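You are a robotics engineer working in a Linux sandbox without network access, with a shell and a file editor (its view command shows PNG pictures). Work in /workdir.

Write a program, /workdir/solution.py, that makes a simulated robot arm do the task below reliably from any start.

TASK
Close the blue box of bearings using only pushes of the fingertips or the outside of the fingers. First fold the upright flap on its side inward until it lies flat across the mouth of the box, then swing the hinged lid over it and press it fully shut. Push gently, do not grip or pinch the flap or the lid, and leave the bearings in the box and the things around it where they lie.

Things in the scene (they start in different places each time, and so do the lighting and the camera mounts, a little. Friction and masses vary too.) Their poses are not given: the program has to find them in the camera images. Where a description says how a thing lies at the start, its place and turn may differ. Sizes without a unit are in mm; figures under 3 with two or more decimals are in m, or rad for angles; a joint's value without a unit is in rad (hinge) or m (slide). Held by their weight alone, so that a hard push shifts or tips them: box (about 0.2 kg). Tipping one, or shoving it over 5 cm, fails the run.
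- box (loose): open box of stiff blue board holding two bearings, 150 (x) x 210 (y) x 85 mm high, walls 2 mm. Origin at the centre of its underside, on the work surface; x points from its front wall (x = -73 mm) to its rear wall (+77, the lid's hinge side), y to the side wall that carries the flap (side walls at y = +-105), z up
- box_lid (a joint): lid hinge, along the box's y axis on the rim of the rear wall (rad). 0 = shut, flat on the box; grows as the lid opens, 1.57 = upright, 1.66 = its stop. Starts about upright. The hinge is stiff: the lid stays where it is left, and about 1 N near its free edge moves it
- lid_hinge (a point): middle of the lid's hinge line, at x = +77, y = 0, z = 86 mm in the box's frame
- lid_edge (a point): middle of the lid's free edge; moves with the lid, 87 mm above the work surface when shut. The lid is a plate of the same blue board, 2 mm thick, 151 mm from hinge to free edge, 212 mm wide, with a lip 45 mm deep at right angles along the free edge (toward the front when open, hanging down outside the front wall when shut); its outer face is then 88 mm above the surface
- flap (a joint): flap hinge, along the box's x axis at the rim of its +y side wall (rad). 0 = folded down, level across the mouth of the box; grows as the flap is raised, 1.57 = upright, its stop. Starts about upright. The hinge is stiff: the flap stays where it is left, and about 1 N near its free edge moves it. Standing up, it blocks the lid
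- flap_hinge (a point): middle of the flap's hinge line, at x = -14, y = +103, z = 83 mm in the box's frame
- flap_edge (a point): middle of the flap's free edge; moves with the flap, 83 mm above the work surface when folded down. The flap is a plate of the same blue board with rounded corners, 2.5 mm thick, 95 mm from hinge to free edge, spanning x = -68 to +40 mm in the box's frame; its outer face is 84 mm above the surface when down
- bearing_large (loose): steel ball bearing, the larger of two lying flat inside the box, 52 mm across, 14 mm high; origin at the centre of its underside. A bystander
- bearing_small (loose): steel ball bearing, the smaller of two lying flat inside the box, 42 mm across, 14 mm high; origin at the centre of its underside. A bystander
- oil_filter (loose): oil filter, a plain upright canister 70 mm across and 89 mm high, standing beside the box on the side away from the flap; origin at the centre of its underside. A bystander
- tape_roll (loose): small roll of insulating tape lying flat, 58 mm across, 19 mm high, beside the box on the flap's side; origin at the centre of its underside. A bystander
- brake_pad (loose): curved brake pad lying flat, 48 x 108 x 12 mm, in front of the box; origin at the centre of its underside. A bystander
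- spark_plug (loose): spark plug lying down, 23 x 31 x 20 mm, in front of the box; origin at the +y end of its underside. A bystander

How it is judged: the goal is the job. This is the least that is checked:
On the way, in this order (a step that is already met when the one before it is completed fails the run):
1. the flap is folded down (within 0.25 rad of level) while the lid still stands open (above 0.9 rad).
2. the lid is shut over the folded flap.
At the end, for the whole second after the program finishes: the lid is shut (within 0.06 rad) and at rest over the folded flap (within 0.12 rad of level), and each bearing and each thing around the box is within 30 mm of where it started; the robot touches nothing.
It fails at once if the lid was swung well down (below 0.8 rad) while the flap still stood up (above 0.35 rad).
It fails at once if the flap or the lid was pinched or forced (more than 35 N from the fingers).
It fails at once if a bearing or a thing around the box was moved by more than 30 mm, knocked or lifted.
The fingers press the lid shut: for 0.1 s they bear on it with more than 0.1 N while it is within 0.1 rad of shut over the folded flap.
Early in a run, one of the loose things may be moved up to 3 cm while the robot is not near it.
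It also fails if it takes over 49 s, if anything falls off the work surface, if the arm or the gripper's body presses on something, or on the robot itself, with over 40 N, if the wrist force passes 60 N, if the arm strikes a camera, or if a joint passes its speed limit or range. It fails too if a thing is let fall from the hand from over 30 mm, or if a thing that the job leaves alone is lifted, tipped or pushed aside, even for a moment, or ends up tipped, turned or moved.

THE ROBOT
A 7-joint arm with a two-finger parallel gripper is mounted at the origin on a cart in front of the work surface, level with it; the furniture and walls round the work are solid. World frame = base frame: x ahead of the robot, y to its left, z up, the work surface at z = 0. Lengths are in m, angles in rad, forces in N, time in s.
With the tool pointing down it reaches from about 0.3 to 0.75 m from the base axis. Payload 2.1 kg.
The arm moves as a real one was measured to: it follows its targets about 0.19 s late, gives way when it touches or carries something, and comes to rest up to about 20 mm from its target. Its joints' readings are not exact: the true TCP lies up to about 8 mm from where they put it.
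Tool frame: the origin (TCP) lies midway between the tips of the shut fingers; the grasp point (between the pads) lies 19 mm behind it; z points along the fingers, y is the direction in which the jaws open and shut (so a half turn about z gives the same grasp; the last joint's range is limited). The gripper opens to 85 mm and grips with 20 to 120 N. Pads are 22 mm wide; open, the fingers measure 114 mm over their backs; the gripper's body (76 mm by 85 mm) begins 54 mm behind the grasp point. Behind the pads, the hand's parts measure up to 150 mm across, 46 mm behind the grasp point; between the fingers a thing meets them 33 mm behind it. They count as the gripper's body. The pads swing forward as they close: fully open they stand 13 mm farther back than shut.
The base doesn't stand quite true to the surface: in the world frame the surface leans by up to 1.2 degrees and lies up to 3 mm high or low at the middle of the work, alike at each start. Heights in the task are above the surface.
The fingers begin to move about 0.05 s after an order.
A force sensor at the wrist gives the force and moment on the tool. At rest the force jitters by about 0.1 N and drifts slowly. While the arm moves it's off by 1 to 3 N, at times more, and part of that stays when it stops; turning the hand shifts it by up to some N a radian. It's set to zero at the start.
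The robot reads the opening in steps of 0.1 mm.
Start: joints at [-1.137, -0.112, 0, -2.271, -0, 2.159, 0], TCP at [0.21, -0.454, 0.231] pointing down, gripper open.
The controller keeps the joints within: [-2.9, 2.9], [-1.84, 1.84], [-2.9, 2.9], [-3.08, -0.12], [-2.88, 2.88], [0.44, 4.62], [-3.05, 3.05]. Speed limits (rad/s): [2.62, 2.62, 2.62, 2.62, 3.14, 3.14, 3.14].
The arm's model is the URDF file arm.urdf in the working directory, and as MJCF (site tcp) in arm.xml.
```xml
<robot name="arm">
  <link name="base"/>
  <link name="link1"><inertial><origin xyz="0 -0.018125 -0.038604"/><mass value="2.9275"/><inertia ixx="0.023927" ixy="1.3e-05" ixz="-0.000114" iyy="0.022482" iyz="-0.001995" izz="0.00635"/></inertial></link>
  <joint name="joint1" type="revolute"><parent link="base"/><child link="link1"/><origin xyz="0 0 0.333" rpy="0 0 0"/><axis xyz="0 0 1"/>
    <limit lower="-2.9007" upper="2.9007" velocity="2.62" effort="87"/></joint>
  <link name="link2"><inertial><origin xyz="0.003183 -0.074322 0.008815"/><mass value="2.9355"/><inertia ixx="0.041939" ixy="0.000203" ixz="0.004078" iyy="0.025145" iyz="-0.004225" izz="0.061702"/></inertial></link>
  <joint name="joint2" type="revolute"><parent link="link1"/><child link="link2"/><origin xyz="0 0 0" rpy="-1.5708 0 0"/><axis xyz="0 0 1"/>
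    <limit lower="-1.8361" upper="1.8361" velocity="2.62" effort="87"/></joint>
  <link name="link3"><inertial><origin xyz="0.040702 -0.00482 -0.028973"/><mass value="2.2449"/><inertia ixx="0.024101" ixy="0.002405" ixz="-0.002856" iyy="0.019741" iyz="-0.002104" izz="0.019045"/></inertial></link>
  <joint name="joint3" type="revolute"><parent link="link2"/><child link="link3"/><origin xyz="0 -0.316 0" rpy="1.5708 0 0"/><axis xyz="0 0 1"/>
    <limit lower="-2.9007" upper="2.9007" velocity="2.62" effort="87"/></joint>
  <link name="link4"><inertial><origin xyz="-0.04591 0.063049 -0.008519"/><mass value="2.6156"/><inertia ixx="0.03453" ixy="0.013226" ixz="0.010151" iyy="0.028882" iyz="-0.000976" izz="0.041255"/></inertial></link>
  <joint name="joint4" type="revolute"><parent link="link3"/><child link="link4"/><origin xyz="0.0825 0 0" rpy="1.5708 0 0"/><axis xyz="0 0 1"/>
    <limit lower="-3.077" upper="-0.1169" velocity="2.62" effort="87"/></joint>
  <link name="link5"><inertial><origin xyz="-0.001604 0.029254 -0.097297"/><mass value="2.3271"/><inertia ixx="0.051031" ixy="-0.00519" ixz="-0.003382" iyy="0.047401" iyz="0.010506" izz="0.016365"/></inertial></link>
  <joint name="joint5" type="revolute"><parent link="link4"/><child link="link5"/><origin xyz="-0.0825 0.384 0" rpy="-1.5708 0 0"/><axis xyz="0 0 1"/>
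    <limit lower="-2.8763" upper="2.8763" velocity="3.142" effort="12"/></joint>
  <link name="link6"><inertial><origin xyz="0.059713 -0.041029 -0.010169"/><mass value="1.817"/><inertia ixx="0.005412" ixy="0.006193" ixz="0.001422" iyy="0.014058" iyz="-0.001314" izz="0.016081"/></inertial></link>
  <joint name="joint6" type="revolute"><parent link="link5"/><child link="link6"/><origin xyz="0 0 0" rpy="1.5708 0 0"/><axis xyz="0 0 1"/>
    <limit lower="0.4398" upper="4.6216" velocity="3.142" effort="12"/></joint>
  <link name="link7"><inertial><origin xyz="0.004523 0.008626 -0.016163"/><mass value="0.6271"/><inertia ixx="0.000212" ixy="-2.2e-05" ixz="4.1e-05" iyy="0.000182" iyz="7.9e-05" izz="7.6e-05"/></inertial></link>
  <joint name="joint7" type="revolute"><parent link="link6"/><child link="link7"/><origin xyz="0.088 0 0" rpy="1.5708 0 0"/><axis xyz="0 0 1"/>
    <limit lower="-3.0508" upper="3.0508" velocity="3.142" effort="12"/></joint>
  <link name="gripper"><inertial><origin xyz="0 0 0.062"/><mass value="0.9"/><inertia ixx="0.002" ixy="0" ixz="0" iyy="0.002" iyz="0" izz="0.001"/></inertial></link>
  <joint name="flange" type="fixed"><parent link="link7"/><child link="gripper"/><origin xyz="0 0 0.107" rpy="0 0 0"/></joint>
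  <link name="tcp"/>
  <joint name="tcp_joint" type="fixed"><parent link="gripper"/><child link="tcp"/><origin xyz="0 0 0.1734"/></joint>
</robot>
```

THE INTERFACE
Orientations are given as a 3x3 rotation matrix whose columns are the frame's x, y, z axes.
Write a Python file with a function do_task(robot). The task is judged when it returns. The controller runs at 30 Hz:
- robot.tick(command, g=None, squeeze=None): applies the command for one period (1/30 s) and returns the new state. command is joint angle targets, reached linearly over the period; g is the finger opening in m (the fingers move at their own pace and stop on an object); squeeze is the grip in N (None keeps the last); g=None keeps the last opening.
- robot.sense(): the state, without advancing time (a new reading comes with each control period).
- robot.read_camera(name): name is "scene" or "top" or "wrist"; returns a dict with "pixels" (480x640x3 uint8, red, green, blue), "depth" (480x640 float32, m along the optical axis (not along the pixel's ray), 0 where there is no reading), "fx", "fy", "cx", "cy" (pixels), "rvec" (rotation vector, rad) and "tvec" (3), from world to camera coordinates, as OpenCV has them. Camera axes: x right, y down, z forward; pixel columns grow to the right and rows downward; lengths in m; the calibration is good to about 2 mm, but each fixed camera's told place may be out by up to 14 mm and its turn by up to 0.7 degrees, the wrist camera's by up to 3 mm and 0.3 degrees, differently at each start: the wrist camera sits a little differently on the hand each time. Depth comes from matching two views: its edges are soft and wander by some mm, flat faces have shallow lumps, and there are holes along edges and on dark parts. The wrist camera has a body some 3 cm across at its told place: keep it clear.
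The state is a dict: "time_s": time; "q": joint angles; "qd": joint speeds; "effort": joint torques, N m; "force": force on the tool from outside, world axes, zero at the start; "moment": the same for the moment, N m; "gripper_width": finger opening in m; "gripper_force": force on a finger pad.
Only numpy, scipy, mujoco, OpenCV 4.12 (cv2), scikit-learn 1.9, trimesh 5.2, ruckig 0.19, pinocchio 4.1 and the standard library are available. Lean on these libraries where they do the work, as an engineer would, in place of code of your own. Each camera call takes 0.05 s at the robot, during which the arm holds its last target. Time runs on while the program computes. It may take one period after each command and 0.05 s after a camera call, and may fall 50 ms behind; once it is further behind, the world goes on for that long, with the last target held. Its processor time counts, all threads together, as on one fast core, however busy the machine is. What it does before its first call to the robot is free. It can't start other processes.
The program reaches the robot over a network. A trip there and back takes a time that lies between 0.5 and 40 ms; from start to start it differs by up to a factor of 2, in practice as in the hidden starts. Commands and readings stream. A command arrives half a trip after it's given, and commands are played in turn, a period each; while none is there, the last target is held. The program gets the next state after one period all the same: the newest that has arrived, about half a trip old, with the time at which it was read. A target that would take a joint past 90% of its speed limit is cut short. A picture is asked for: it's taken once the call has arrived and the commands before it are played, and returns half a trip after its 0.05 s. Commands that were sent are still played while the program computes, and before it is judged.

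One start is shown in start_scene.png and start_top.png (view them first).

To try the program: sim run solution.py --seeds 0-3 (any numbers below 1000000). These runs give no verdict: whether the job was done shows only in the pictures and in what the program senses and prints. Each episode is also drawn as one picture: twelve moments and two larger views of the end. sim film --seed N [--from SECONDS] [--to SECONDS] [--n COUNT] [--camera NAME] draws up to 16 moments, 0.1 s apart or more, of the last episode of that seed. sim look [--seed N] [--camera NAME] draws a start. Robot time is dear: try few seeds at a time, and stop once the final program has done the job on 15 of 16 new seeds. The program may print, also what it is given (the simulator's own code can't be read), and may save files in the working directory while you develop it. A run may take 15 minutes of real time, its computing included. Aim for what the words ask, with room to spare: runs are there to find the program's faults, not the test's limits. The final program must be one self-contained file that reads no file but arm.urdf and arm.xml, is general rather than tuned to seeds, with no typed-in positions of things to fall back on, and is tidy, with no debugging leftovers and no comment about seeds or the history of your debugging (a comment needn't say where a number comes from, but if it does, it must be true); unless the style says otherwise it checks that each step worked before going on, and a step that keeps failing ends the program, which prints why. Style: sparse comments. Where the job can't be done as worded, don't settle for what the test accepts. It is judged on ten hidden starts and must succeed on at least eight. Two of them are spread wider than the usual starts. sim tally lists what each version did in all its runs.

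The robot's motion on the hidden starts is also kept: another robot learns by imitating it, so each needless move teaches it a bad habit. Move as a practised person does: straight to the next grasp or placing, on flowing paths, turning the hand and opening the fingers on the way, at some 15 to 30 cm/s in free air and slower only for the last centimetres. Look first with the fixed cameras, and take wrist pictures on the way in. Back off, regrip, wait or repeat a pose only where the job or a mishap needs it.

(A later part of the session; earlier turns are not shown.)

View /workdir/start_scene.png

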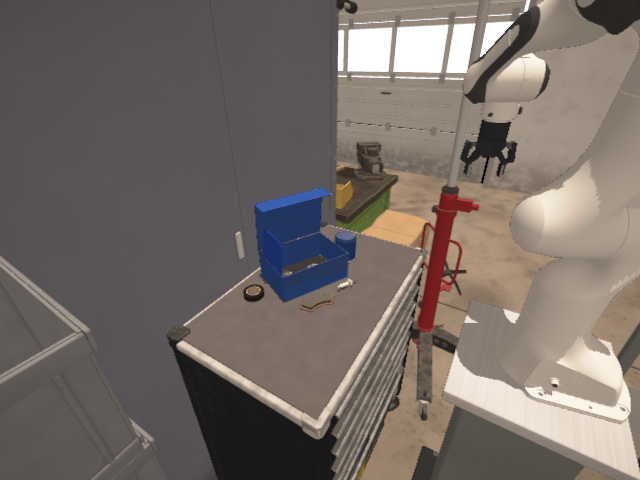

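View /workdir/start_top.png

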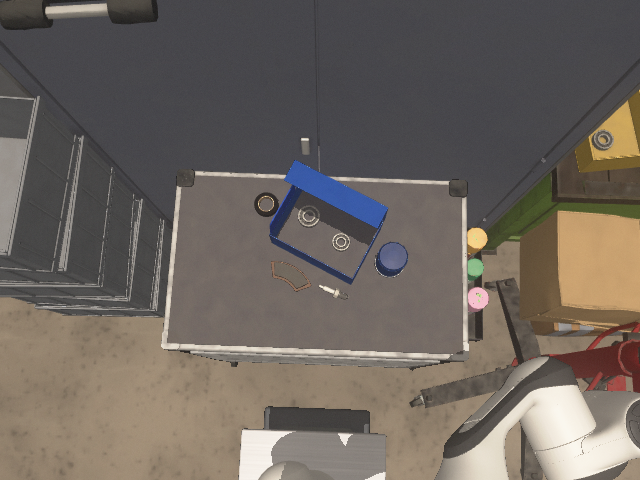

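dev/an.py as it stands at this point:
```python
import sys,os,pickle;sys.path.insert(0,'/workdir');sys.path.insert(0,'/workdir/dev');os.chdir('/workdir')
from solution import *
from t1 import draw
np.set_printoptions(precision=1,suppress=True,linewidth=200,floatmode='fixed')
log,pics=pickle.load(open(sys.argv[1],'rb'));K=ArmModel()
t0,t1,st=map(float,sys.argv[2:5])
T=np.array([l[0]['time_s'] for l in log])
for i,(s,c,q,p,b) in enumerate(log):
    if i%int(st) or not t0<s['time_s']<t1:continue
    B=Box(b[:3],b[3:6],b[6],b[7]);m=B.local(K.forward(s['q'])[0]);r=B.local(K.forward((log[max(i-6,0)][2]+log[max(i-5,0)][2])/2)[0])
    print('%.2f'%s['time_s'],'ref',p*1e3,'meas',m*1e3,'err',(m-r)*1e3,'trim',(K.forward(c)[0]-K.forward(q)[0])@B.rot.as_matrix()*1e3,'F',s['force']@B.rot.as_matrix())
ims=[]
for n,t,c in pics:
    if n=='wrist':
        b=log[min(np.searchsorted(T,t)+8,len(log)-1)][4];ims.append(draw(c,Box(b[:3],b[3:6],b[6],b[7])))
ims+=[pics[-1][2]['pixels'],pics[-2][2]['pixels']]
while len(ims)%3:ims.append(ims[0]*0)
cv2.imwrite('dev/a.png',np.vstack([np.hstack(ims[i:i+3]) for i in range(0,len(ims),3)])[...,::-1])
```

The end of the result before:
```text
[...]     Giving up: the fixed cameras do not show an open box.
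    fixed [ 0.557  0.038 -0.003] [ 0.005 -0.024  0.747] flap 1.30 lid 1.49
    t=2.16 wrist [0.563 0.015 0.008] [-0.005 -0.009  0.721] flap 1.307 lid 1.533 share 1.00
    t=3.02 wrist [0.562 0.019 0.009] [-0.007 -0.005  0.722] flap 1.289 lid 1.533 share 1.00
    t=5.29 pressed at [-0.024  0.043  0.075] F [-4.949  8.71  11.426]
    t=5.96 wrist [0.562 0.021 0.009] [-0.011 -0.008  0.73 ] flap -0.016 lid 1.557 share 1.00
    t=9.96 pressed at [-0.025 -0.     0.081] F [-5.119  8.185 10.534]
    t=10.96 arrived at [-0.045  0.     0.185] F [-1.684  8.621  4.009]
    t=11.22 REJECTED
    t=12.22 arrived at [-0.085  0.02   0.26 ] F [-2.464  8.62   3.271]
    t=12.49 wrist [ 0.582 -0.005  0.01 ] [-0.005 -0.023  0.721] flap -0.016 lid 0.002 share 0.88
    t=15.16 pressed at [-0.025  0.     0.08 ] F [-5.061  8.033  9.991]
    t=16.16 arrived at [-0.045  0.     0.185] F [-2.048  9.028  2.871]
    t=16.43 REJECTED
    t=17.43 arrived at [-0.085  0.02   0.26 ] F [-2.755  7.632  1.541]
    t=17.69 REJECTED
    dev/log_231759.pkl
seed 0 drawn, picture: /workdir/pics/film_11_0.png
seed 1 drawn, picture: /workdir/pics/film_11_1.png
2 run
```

```bash
cd /workdir; python dev/an.py dev/log_252218.pkl 3.3 11 3; cp dev/a.png dev/b.png;  python dev/an.py dev/log_231759.pkl 0 10.3 4; python dev/id2.py dev/log_2*.pkl
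```

View /workdir/dev/a.png

View /workdir/dev/b.png

```text
3.40 ref [-23.3 118.4 202.8] meas [-24.2 101.7 212.3] err [ 0.1  5.9 -3.4] trim [5.4 6.2 3.0] F [-1.8 -2.7 -1.3]
3.50 ref [-23.8 125.0 194.6] meas [-21.3 107.6 207.0] err [ 0.2  1.6 -2.7] trim [6.5 7.3 3.8] F [-1.6 -1.4 -2.1]
3.60 ref [-24.1 128.2 185.2] meas [-21.6 115.5 200.7] err [ 0.2 -0.9 -1.2] trim [5.2 7.0 2.7] F [-2.3 -2.2 -2.3]
3.70 ref [-24.1 128.1 175.0] meas [-23.0 122.2 193.2] err [-0.2 -1.2 -0.4] trim [0.9 1.3 1.8] F [-1.7 -2.1 -0.9]
3.80 ref [-24.0 125.1 167.3] meas [-24.6 126.2 183.7] err [-1.0 -1.0 -0.0] trim [-2.3 -1.0  4.7] F [-1.6 -1.6 -1.1]
3.90 ref [-24.0 120.0 162.9] meas [-25.3 126.8 173.9] err [-1.5 -0.4  0.3] trim [-6.0 -4.8 10.2] F [-1.5 -1.8 -2.8]
4.00 ref [-24.0 111.1 160.5] meas [-25.5 123.8 166.3] err [-1.6 -0.4 -0.1] trim [-7.9 -8.4 11.6] F [-2.9 -2.1 -2.2]
4.10 ref [-24.0 101.1 159.6] meas [-25.1 117.9 161.6] err [-1.2 -0.7 -0.8] trim [-8.2 -8.1 10.3] F [-1.5 -1.7 -2.0]
4.20 ref [-24.0  91.5 157.8] meas [-24.8 109.0 159.1] err [-0.9 -0.4 -1.3] trim [-7.6 -6.8  7.6] F [-1.2 -1.8 -1.1]
4.30 ref [-24.0  82.9 153.0] meas [-24.7  99.5 158.0] err [-0.8  0.1 -1.4] trim [-6.9 -5.5  5.3] F [-1.6 -1.7 -1.2]
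4.40 ref [-24.0  75.0 146.8] meas [-24.7  90.3 155.8] err [-0.7  0.3 -1.3] trim [-5.8 -5.5  7.0] F [-2.8 -2.2 -0.7]
4.50 ref [-24.0  67.4 140.3] meas [-24.3  81.7 151.6] err [-0.3  0.1 -0.3] trim [-4.7 -5.8  8.2] F [-2.0 -1.8 -1.4]
4.60 ref [-24.0  60.8 132.9] meas [-24.1  73.6 146.3] err [-0.1 -0.1  0.6] trim [-3.5 -4.8  6.9] F [-2.0 -1.4 -1.1]
4.70 ref [-24.0  55.0 124.7] meas [-24.0  66.2 140.2] err [ 0.0 -0.1  1.0] trim [-1.2 -2.1  3.4] F [-1.7 -2.9 -0.6]
4.80 ref [-24.0  50.3 115.9] meas [-24.0  59.8 132.7] err [-0.0  0.0  1.1] trim [ 0.1 -0.0  0.8] F [-1.7 -2.5 -1.5]
4.90 ref [-24.0  46.7 106.6] meas [-24.2  53.9 124.7] err [-0.2 -0.3  1.4] trim [0.4 1.1 0.1] F [-1.3 -2.3 -0.6]
5.00 ref [-24.0  44.2  97.7] meas [-24.2  49.2 115.8] err [-0.2 -0.4  1.4] trim [0.7 1.7 0.7] F [-1.2 -2.3 -0.8]
5.10 ref [-24.0  43.2  92.6] meas [-24.0  45.6 106.1] err [-0.0 -0.6  1.1] trim [0.8 2.5 4.2] F [-2.8 -2.9 -2.2]
5.20 ref [-24.0  42.8  89.5] meas [-23.8  43.3  97.6] err [ 0.2 -0.6  0.9] trim [1.4 3.2 3.2] F [-1.5 -3.1 -2.4]
5.30 ref [-24.0  42.6  86.5] meas [-23.7  42.5  92.2] err [ 0.3 -0.6  0.2] trim [2.0 3.8 1.6] F [-1.7 -2.4 -1.8]
5.40 ref [-24.0  42.5  83.5] meas [-23.7  42.5  88.8] err [ 0.3 -0.3 -0.2] trim [2.4 4.2 1.5] F [-2.5 -2.4 -1.8]
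5.50 ref [-24.0  42.5  80.5] meas [-23.7  42.5  85.8] err [ 0.3 -0.1 -0.2] trim [2.7 4.5 1.5] F [-2.0 -3.0 -1.3]
5.60 ref [-24.0  42.6  77.5] meas [-23.7  42.5  82.9] err [ 0.3 -0.0 -0.1] trim [3.0 4.7 1.5] F [-2.1 -2.7 -1.1]
5.70 ref [-24.0  42.7  74.5] meas [-23.6  42.6  80.1] err [0.4 0.0 0.1] trim [3.2 5.0 1.5] F [-4.0 -4.6  7.4]
5.80 ref [-24.7  42.4  78.4] meas [-22.9  43.2  80.3] err [1.1 0.6 3.4] trim [-3.2 -1.8 14.5] F [-3.0 -3.1  2.8]
5.90 ref [-26.6  41.6  88.2] meas [-22.8  43.4  80.8] err [1.2 0.8 6.0] trim [-10.5  -7.6  16.9] F [-1.7 -2.8 -1.4]
6.00 ref [-29.3  40.3 103.9] meas [-23.6  42.8  83.8] err [1.4 0.5 4.1] trim [-13.1  -9.0  16.6] F [-1.3 -1.2 -1.8]
6.10 ref [-32.0  37.8 125.6] meas [-26.3  41.2  91.4] err [ 0.7 -0.2  0.9] trim [-12.7 -11.9  16.8] F [-1.7 -1.6 -2.1]
6.20 ref [-32.9  33.4 150.6] meas [-30.1  39.9 105.5] err [-0.4 -0.1 -1.7] trim [-11.1 -13.7  14.1] F [-1.8 -2.4 -2.3]
6.37 ref [-30.9  27.6 173.5] meas [-33.8  35.0 143.0] err [-1.5 -2.1 13.2] trim [ -8.0 -12.7   8.0] F [-2.2 -2.9 -1.8]
6.47 ref [-25.6  20.2 196.3] meas [-33.9  30.2 163.9] err [-1.2 -2.4  9.5] trim [ -5.9 -13.8   9.3] F [-2.4 -3.1 -1.3]
6.57 ref [-17.5  12.7 217.0] meas [-30.3  21.3 181.1] err [-1.3 -2.4  3.1] trim [ -0.9 -10.5   7.4] F [-2.1 -3.8 -2.8]
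6.67 ref [ -7.5   6.4 233.7] meas [-24.5  14.5 198.4] err [-1.2 -1.5 -2.3] trim [ 3.7 -3.4  5.9] F [-0.7 -1.3 -2.5]
6.77 ref [  3.8   2.0 246.5] meas [-16.3   8.4 215.7] err [-1.2 -0.7 -4.9] trim [ 1.8 -0.5  5.2] F [-1.7 -2.8 -2.7]
6.87 ref [ 15.9  -0.6 255.7] meas [ -5.6   3.9 231.9] err [-0.4 -0.3 -4.6] trim [6.3 4.6 0.3] F [-1.5 -2.1 -0.8]
6.97 ref [ 30.2  -1.7 262.4] meas [  6.0   1.0 245.2] err [ 0.1  0.3 -3.2] trim [7.7 5.9 0.3] F [-1.7 -2.5 -1.8]
7.07 ref [ 46.7  -1.5 266.5] meas [ 18.7  -0.5 255.3] err [ 0.5  0.6 -1.7] trim [8.8 6.8 0.1] F [-1.9 -2.7 -1.5]
7.17 ref [ 64.4  -0.7 267.4] meas [ 33.3  -0.9 262.5] err [ 0.5  0.9 -0.8] trim [9.0 7.3 0.1] F [-2.6 -1.4 -0.4]
7.27 ref [ 80.5   0.0 265.0] meas [ 49.9  -0.4 266.5] err [ 0.3  1.0 -0.4] trim [7.4 7.1 1.8] F [-2.7 -2.3 -2.3]
7.37 ref [ 93.7   0.2 260.4] meas [ 67.3   0.7 267.1] err [ 0.0  1.3 -0.0] trim [8.7 9.5 3.3] F [-1.1 -1.7 -1.9]
7.47 ref [103.6   0.2 253.9] meas [ 82.8   1.4 264.4] err [-0.1  1.3  0.1] trim [8.0 9.4 3.7] F [-2.1 -2.0 -2.1]
7.57 ref [109.4   0.0 246.5] meas [ 95.4   1.3 259.4] err [-0.2  1.1 -0.0] trim [6.1 7.8 5.2] F [-1.1 -1.6 -2.8]
7.67 ref [111.7  -0.0 238.0] meas [104.8   0.9 252.7] err [ 0.0  0.8 -0.1] trim [5.0 5.3 4.6] F [-1.5 -2.5 -3.3]
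7.77 ref [110.6  -0.0 228.8] meas [110.0   0.5 244.7] err [ 0.0  0.4 -0.5] trim [-1.1  1.1  2.3] F [-1.9 -2.4 -2.5]
7.87 ref [106.8  -0.0 222.0] meas [111.7   0.3 235.9] err [ 0.0  0.3 -0.5] trim [-3.4  0.1  5.7] F [-0.9 -1.9 -1.9]
7.97 ref [100.8   0.0 218.4] meas [110.2   0.0 227.3] err [ 0.1  0.1 -0.2] trim [-8.7 -3.3 11.3] F [-1.2 -2.0 -2.8]
8.07 ref [ 91.4   0.0 217.0] meas [106.2  -0.1 220.9] err [ 0.2 -0.1 -0.4] trim [-11.6  -3.9  11.7] F [-1.8 -1.9 -3.0]
8.17 ref [ 81.4   0.0 217.0] meas [100.4   0.1 218.2] err [1.0 0.1 0.2] trim [-10.2  -4.4  10.1] F [-0.7 -2.7 -1.3]
8.27 ref [ 71.4   0.0 216.6] meas [ 91.8  -0.1 218.6] err [ 2.1 -0.1  1.7] trim [-9.7 -4.4  8.1] F [-0.3 -1.6 -2.9]
8.37 ref [ 61.8  -0.0 213.9] meas [ 81.1  -0.6 218.2] err [ 1.4 -0.6  1.1] trim [-9.2 -3.9  6.0] F [-0.4 -3.2 -2.4]
8.47 ref [ 53.0  -0.0 209.2] meas [ 70.6  -0.6 217.0] err [ 0.9 -0.6  0.6] trim [-8.6 -3.6  5.6] F [-1.4 -3.0 -1.2]
8.57 ref [ 44.6   0.0 203.8] meas [ 61.0  -0.5 214.4] err [ 0.7 -0.5  1.2] trim [-8.6 -3.4  6.8] F [-0.5 -2.0 -2.0]
8.67 ref [ 36.2   0.0 198.4] meas [ 52.0  -0.4 210.1] err [ 0.4 -0.4  1.8] trim [-8.8 -3.3  7.5] F [-0.4 -2.6 -2.2]
8.77 ref [ 28.0   0.0 192.6] meas [ 43.3  -0.4 204.9] err [ 0.2 -0.4  1.9] trim [-8.4 -3.1  6.9] F [-0.2 -1.3 -1.8]
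8.87 ref [ 20.3  -0.0 186.2] meas [ 35.0  -0.3 199.3] err [ 0.2 -0.3  1.8] trim [-7.8 -2.8  6.2] F [-1.5 -2.5 -2.2]
8.97 ref [ 13.2  -0.0 179.2] meas [ 27.0  -0.3 193.2] err [ 0.2 -0.3  1.6] trim [-7.1 -2.4  5.5] F [-0.9 -3.2 -0.4]
9.07 ref [  6.6   0.0 171.7] meas [ 19.4  -0.3 186.4] err [ 0.3 -0.3  1.3] trim [-5.8 -1.2  4.0] F [-1.4 -2.9 -1.1]
9.17 ref [  0.5   0.0 163.8] meas [ 12.5  -0.2 178.9] err [ 0.4 -0.2  0.9] trim [-4.1  0.5  1.3] F [-0.9 -2.0 -1.6]
9.27 ref [ -5.1  -0.0 155.5] meas [  5.8  -0.4 171.3] err [ 0.3 -0.4  0.9] trim [-2.9  1.5 -0.4] F [-0.7 -1.6 -1.5]
9.37 ref [-10.0  -0.0 146.8] meas [ -0.5  -0.5 163.6] err [ 0.0 -0.5  1.2] trim [-2.2  2.0 -1.2] F [-1.5 -2.1 -1.3]
9.47 ref [-14.3  -0.0 137.7] meas [ -6.0  -0.5 155.2] err [-0.1 -0.5  1.2] trim [-1.7  2.2 -1.6] F [-1.2 -2.5 -0.9]
9.57 ref [-17.8   0.0 128.4] meas [-10.9  -0.3 146.0] err [-0.1 -0.3  0.7] trim [-1.2  2.4 -1.9] F [-1.2 -2.1 -1.1]
9.67 ref [-20.7   0.0 118.8] meas [-15.2  -0.1 136.3] err [-0.3 -0.1  0.1] trim [-0.9  2.7 -2.1] F [-1.3 -2.4 -0.7]
9.77 ref [-23.0  -0.0 109.6] meas [-18.8   0.1 126.4] err [-0.5  0.1 -0.4] trim [-0.5  2.9 -1.6] F [-2.4 -2.1 -1.3]
9.87 ref [-24.2  -0.0 102.9] meas [-21.9   0.4 116.6] err [-0.7  0.4 -0.6] trim [0.3 3.1 1.1] F [-2.3 -2.6 -1.9]
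9.97 ref [-24.8  -0.0  98.2] meas [-24.0   0.6 107.9] err [-0.8  0.6 -0.4] trim [1.3 3.7 1.4] F [-3.3 -2.8 -2.8]
10.07 ref [-25.1   0.0  94.9] meas [-24.8   0.7 101.6] err [-0.5  0.7 -0.4] trim [2.1 4.3 1.4] F [-2.2 -1.9 -2.4]
10.17 ref [-25.2   0.0  92.0] meas [-25.2   0.8  97.1] err [-0.3  0.8 -0.6] trim [2.4 4.6 0.6] F [-2.7 -2.1 -2.1]
10.27 ref [-25.3   0.0  89.0] meas [-25.6   0.9  93.6] err [-0.5  0.9 -0.8] trim [2.6 4.8 0.3] F [-2.1 -2.6 -2.3]
10.37 ref [-25.3   0.0  86.0] meas [-25.9   0.9  90.6] err [-0.6  0.9 -0.9] trim [2.9 5.0 0.3] F [-1.4 -2.5 -2.2]
10.47 ref [-25.3   0.0  83.0] meas [-26.1   0.9  87.6] err [-0.8  0.9 -0.8] trim [3.1 5.2 0.3] F [-1.6 -1.5 -1.9]
10.57 ref [-25.3   0.0  80.0] meas [-26.0   1.2  85.5] err [-0.6  1.2  0.0] trim [3.3 5.3 0.3] F [-3.2 -3.9  4.9]
10.67 ref [-25.3   0.0  80.0] meas [-25.4   1.5  85.7] err [-0.1  1.5  3.2] trim [2.2 3.9 4.4] F [-2.7 -2.9  2.5]
10.77 ref [-25.6   0.0  81.9] meas [-25.2   1.5  85.8] err [0.0 1.5 5.8] trim [-2.4 -3.0  9.6] F [-3.1 -2.6  1.8]
10.87 ref [-27.1   0.0  89.8] meas [-25.2   1.5  85.9] err [0.1 1.5 5.9] trim [-7.3 -8.1 15.5] F [-2.9 -2.7  0.3]
10.97 ref [-29.7   0.0 103.5] meas [-25.6   1.0  87.2] err [0.2 1.0 4.3] trim [ -9.1 -10.1  15.3] F [-1.3 -1.9 -3.4]
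0.26 ref [-582.2 -123.2  245.6] meas [-582.8 -123.4  245.5] err [-0.6 -0.2 -0.1] trim [2.1 2.0 6.3] F [ 0.0  0.1 -0.2]
0.39 ref [-573.6 -119.6  246.2] meas [-582.7 -123.4  245.5] err [-0.5 -0.3 -0.0] trim [9.9 9.4 9.4] F [-0.5 -0.2 -0.0]
0.53 ref [-555.2 -111.8  247.7] meas [-577.8 -120.9  245.6] err [ 0.1  0.5 -0.3] trim [11.2 12.1  9.4] F [-0.4  0.4  0.1]
0.66 ref [-527.0  -99.9  249.8] meas [-562.1 -114.2  246.8] err [ 1.1  1.0 -0.3] trim [10.9 14.7  9.3] F [-0.6 -0.6 -0.9]
0.79 ref [-492.6  -85.6  252.2] meas [-536.1 -103.9  249.1] err [2.6 1.0 0.1] trim [ 7.3 14.7  7.8] F [-0.4 -0.2 -0.3]
0.93 ref [-458.1  -71.6  254.3] meas [-503.0  -90.3  252.0] err [2.5 0.7 0.7] trim [ 5.1 12.9  6.7] F [-0.1  0.7 -1.1]
1.06 ref [-423.4  -57.9  256.1] meas [-468.7  -76.0  254.6] err [2.3 0.8 1.0] trim [ 4.1 11.2  6.1] F [-0.3  0.6  1.1]
1.19 ref [-388.5  -44.7  257.3] meas [-434.6  -61.9  256.5] err [1.8 1.1 1.0] trim [3.2 8.4 5.2] F [ 1.3  0.8 -0.8]
1.32 ref [-353.4  -32.1  258.0] meas [-400.5  -48.1  257.8] err [1.1 1.5 0.8] trim [2.7 5.2 4.3] F [3.2 0.7 1.0]
1.46 ref [-318.0  -20.2  257.9] meas [-366.2  -35.2  258.6] err [0.4 1.6 0.7] trim [2.6 2.9 3.6] F [ 5.2  1.6 -0.8]
1.59 ref [-282.4   -9.1  257.0] meas [-331.5  -23.9  258.6] err [-0.2  0.7  0.5] trim [2.9 1.3 3.1] F [ 4.4  4.3 -0.6]
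1.73 ref [-246.5    1.0  255.0] meas [-296.4  -13.0  257.7] err [-0.6  0.1  0.2] trim [ 6.1 -5.1 -1.5] F [3.2 3.4 0.6]
1.86 ref [-210.4    9.9  252.0] meas [-260.8   -3.2  255.9] err [-0.8 -0.5 -0.0] trim [10.0 -9.3  0.6] F [5.7 4.1 4.5]
1.99 ref [-174.1   17.6  247.6] meas [-224.8    5.5  252.0] err [-0.9 -1.2 -1.3] trim [11.9 -9.9 -0.2] F [5.1 4.8 0.6]
2.19 ref [-138.3   23.7  242.0] meas [-170.3   15.9  245.4] err [17.4  1.0 -4.0] trim [ 13.3 -10.1  -0.6] F [9.3 6.2 0.3]
2.33 ref [-106.1   28.7  235.8] meas [-144.4   19.6  240.0] err [ 7.0 -1.9 -4.2] trim [13.1 -9.4  0.7] F [5.9 5.5 1.5]
2.46 ref [-77.7  34.0 229.3] meas [-110.6   38.1  223.5] err [ 0.1 -4.4 -2.5] trim [ 10.2 -12.9   3.8] F [5.2 6.5 0.9]
2.59 ref [-53.3  41.1 222.7] meas [-83.7  39.8 222.4] err [-0.7 -3.9 -1.0] trim [11.0 -6.1  2.4] F [6.2 7.5 1.3]
2.73 ref [-35.2  50.8 216.5] meas [-59.9  41.7 221.3] err [ 0.1 -1.5 -0.6] trim [ 8.0 -3.6  5.0] F [4.9 5.4 2.2]
2.86 ref [-25.7  61.7 211.8] meas [-39.7  48.7 217.2] err [ 0.5 -0.1 -0.3] trim [ 2.9 -0.8  4.9] F [6.7 6.9 0.5]
3.06 ref [-22.0  75.9 207.7] meas [-23.9  64.2 210.9] err [ 4.4  6.2 -2.3] trim [-5.6  6.0  9.0] F [5.0 7.3 0.7]
3.19 ref [-22.9  93.0 200.8] meas [-21.6  73.4 207.4] err [ 1.2  3.4 -1.9] trim [-5.7  7.3  6.8] F [5.8 6.0 0.4]
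3.33 ref [-24.2 103.0 191.4] meas [-26.6  83.1 201.6] err [-1.1  0.0 -0.7] trim [-2.4  3.2  4.9] F [5.2 7.8 1.0]
3.46 ref [-24.4 108.3 178.0] meas [-27.4  97.0 194.5] err [-1.4  0.1  0.2] trim [ 2.2 -1.1 -3.4] F [4.7 7.7 2.1]
3.59 ref [-24.1 107.5 165.7] meas [-26.1 106.4 183.2] err [-0.8  0.7  0.3] trim [ 3.6 -2.8 -0.2] F [5.1 8.1 0.3]
3.73 ref [-23.9 101.7 158.3] meas [-24.7 108.5 170.0] err [-0.1  0.5  0.4] trim [ 7.6 -5.8  3.5] F [6.0 7.6 0.1]
3.86 ref [-23.9  89.7 153.5] meas [-23.9 104.3 160.4] err [ 0.2 -0.0 -0.2] trim [10.0 -8.6  2.4] F [5.2 8.1 0.4]
3.99 ref [-24.0  77.4 149.1] meas [-23.5  94.5 154.7] err [ 0.4  0.0 -0.3] trim [ 9.4 -7.2  1.9] F [4.5 8.5 1.3]
4.12 ref [-24.0  67.6 140.5] meas [-23.5  82.4 150.8] err [ 0.5  0.7 -0.3] trim [10.1 -6.1 -0.6] F [5.0 7.6 1.3]
4.26 ref [-24.0  58.9 130.4] meas [-23.4  71.3 144.0] err [ 0.6  0.3 -0.2] trim [ 9.8 -7.1  1.2] F [4.8 6.6 2.0]
4.39 ref [-24.0  51.8 119.1] meas [-23.2  61.0 135.1] err [ 0.8 -1.1  0.8] trim [ 9.1 -7.1  0.7] F [5.1 7.2 3.1]
4.53 ref [-24.0  46.8 106.8] meas [-23.1  52.5 124.9] err [ 0.9 -1.7  1.4] trim [ 8.6 -6.6  0.4] F [6.6 6.4 2.3]
4.66 ref [-24.0  43.7  95.7] meas [-23.2  46.9 112.8] err [ 0.8 -1.6  1.3] trim [ 8.2 -5.5  2.6] F [5.6 6.0 1.6]
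4.79 ref [-24.0  42.9  90.5] meas [-23.2  43.6 100.4] err [ 0.8 -0.9  1.3] trim [ 6.4 -3.1  4.9] F [4.8 6.9 1.5]
4.92 ref [-24.0  42.6  86.5] meas [-23.7  42.5  92.5] err [ 0.3 -0.6  0.5] trim [ 5.2 -2.7  1.5] F [5.3 7.3 0.9]
5.06 ref [-24.0  42.5  82.5] meas [-24.2  42.2  88.0] err [-0.2 -0.5 -0.0] trim [ 4.9 -2.5  1.2] F [5.2 7.6 1.8]
5.19 ref [-24.0  42.6  78.5] meas [-24.4  42.0  84.0] err [-0.4 -0.5 -0.0] trim [ 4.9 -2.4  1.2] F [5.5 7.1 2.1]
5.33 ref [-24.1  42.6  76.2] meas [-24.0  41.8  81.4] err [ 0.0 -0.8  1.4] trim [ 4.6 -2.2  3.2] F [2.5 8.9 9.5]
5.46 ref [-25.5  42.0  85.4] meas [-23.6  41.5  81.7] err [ 0.4 -1.1  5.7] trim [-6.0  6.4 19.3] F [3.4 8.2 5.7]
5.59 ref [-28.3  40.5 105.1] meas [-24.2  41.4  85.5] err [ 0.6 -0.9  4.7] trim [-10.7   7.1  17.6] F [6.1 7.5 0.1]
5.72 ref [-31.4  36.7 135.4] meas [-27.6  40.5  97.6] err [-0.4 -0.7  1.0] trim [-11.1   7.7  17.0] F [ 5.5  7.7 -0.3]
5.86 ref [-31.8  28.6 169.5] meas [-30.7  38.2 121.2] err [-0.3 -0.4 -1.6] trim [-1.8  2.9 11.8] F [5.3 7.3 0.5]
6.06 ref [-27.7  17.1 201.2] meas [-32.6  29.3 167.3] err [-0.5 -2.7 10.1] trim [2.3 1.2 8.8] F [4.1 6.4 3.4]
6.19 ref [-19.2   7.3 225.3] meas [-30.8  21.1 190.5] err [-0.5  1.2  0.2] trim [4.6 1.9 5.0] F [5.1 8.5 1.7]
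6.33 ref [ -7.8   1.2 242.0] meas [-23.1  11.8 212.4] err [ 0.2  2.9 -5.1] trim [ 7.1 -1.9 -0.1] F [3.4 7.2 1.1]
6.46 ref [  6.8  -1.6 253.7] meas [-12.2   4.5 232.1] err [ 0.4  2.4 -4.5] trim [ 8.1 -2.8  0.7] F [3.9 7.0 1.6]
6.59 ref [ 26.9  -1.9 262.1] meas [  1.7  -0.1 246.9] err [ 1.0  1.1 -2.7] trim [10.0 -3.0  0.7] F [3.6 7.3 1.9]
6.72 ref [ 50.4  -0.6 265.3] meas [ 19.7  -2.2 257.5] err [ 0.9 -0.0 -1.9] trim [ 9.7 -4.3  0.1] F [2.8 6.5 3.0]
6.86 ref [ 70.7   0.2 263.1] meas [ 41.8  -2.2 263.2] err [ 0.3 -1.0 -1.5] trim [10.4 -8.4  1.5] F [5.3 8.0 2.0]
6.99 ref [ 86.1   0.2 256.5] meas [ 63.5  -1.1 263.2] err [-0.2 -1.1 -1.2] trim [10.5 -7.6  2.6] F [4.6 7.4 1.9]
7.12 ref [ 94.7   0.0 247.2] meas [ 81.1  -0.6 258.5] err [ 0.0 -0.9 -0.9] trim [ 8.8 -5.0  4.7] F [5.3 8.5 3.0]
7.26 ref [ 97.5  -0.0 235.2] meas [ 92.3  -0.4 250.2] err [ 0.1 -0.5 -0.8] trim [ 4.3 -1.5  2.4] F [4.4 7.0 1.8]
7.39 ref [ 94.5  -0.0 223.9] meas [ 96.8  -0.5 239.2] err [-0.3 -0.5 -0.8] trim [-0.4  0.5  4.5] F [4.2 7.0 1.9]
7.53 ref [ 86.8   0.0 217.3] meas [ 95.9  -0.5 227.3] err [-0.2 -0.5 -0.3] trim [-6.6  3.6 11.1] F [4.2 7.2 1.1]
7.66 ref [ 74.0   0.0 213.9] meas [ 90.2   0.0 218.8] err [-0.1  0.0 -0.5] trim [-9.2  4.5 11.5] F [3.9 7.2 2.0]
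7.79 ref [ 60.8   0.0 211.7] meas [ 80.5   0.1 216.2] err [1.6 0.1 1.4] trim [-7.8  4.4  9.3] F [4.3 7.1 3.5]
7.92 ref [ 48.3  -0.0 207.2] meas [ 67.0   0.2 214.5] err [1.3 0.2 1.9] trim [-7.2  3.9  6.7] F [4.5 6.8 3.0]
8.06 ref [ 37.3  -0.0 199.7] meas [ 53.4   0.1 210.9] err [0.5 0.1 1.6] trim [-6.6  3.4  6.4] F [5.0 8.8 3.2]
8.19 ref [ 26.9   0.0 191.4] meas [ 41.4   0.3 204.7] err [0.1 0.3 2.0] trim [-6.5  3.2  7.3] F [5.2 8.1 2.5]
8.32 ref [ 16.8   0.0 182.7] meas [ 30.9   0.5 196.7] err [0.2 0.5 2.2] trim [-6.0  2.7  6.5] F [4.6 8.1 3.0]
8.46 ref [  7.6  -0.0 173.0] meas [ 20.8   0.5 187.8] err [0.3 0.5 1.8] trim [-4.4  1.2  3.9] F [4.8 7.3 2.8]
8.59 ref [ -0.5  -0.0 162.4] meas [ 11.2   0.5 178.0] err [0.3 0.5 1.2] trim [-2.0 -1.2 -0.1] F [4.8 7.8 2.5]
8.72 ref [ -7.6   0.0 151.2] meas [  2.4   0.7 167.9] err [-0.0  0.7  1.4] trim [-1.1 -1.9 -1.3] F [4.3 7.1 2.9]
8.86 ref [-13.6   0.0 139.3] meas [ -5.0   0.7 156.4] err [0.1 0.7 0.9] trim [-0.4 -2.1 -1.9] F [3.5 6.8 3.4]
8.99 ref [-18.4  -0.0 126.8] meas [-11.3   0.6 143.8] err [0.2 0.6 0.0] trim [ 0.3 -2.3 -2.3] F [3.7 7.2 2.8]
9.12 ref [-22.0   0.0 114.0] meas [-16.6   0.4 130.8] err [ 0.1  0.4 -0.7] trim [ 0.7 -2.6 -2.3] F [3.9 8.0 3.4]
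9.26 ref [-24.0   0.0 104.3] meas [-21.0   0.3 117.8] err [-0.2  0.3 -1.0] trim [ 1.8 -3.0  1.0] F [4.2 7.7 3.1]
9.39 ref [-24.8   0.0  98.0] meas [-23.6   0.3 106.7] err [-0.2  0.3 -0.8] trim [ 3.3 -4.3  1.7] F [3.4 8.0 1.7]
9.53 ref [-25.1  -0.0  93.8] meas [-24.3   0.0  99.4] err [ 0.2  0.0 -0.7] trim [ 3.8 -4.8  1.5] F [3.6 7.9 2.1]
9.66 ref [-25.3  -0.0  89.8] meas [-24.8   0.0  94.4] err [ 0.2  0.0 -0.9] trim [ 4.1 -5.1  0.6] F [3.8 7.4 2.4]
9.79 ref [-25.3  -0.0  85.8] meas [-25.1   0.1  90.5] err [ 0.1  0.1 -0.9] trim [ 4.4 -5.3  0.6] F [4.3 7.1 3.0]
9.93 ref [-25.3  -0.0  81.8] meas [-25.3   0.2  86.7] err [ 0.0  0.2 -0.6] trim [ 4.7 -5.5  0.6] F [5.0 7.7 4.3]
10.06 ref [-25.3  -0.0  80.8] meas [-24.6  -0.3  86.5] err [ 0.8 -0.3  3.2] trim [ 3.7 -3.9  4.9] F [2.9 8.3 7.2]
10.19 ref [-26.0  -0.0  84.7] meas [-24.5  -0.3  86.6] err [ 0.8 -0.3  5.7] trim [-2.8  5.7 13.9] F [2.7 8.1 6.5]
[[39.4015 33.6059 50.2873 20.1965 29.1805 24.7057  8.489 ]
 [ 4.7687  6.9855  5.0616  4.1336  2.9129  2.0131  0.8298]
 [ 0.7824  1.1542  0.6714  1.0083  0.574   0.7934  0.4061]
 [-0.0791 -1.5747  0.1881  0.828   0.16   -0.0182  0.0704]] [335.4147  14.5846  30.9544   2.0109   2.2159   0.1771]
rms q [0.0014 0.0039 0.0013 0.0031 0.0013 0.0015 0.0017] tcp mm [0.8537 0.9159 1.2103]
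```

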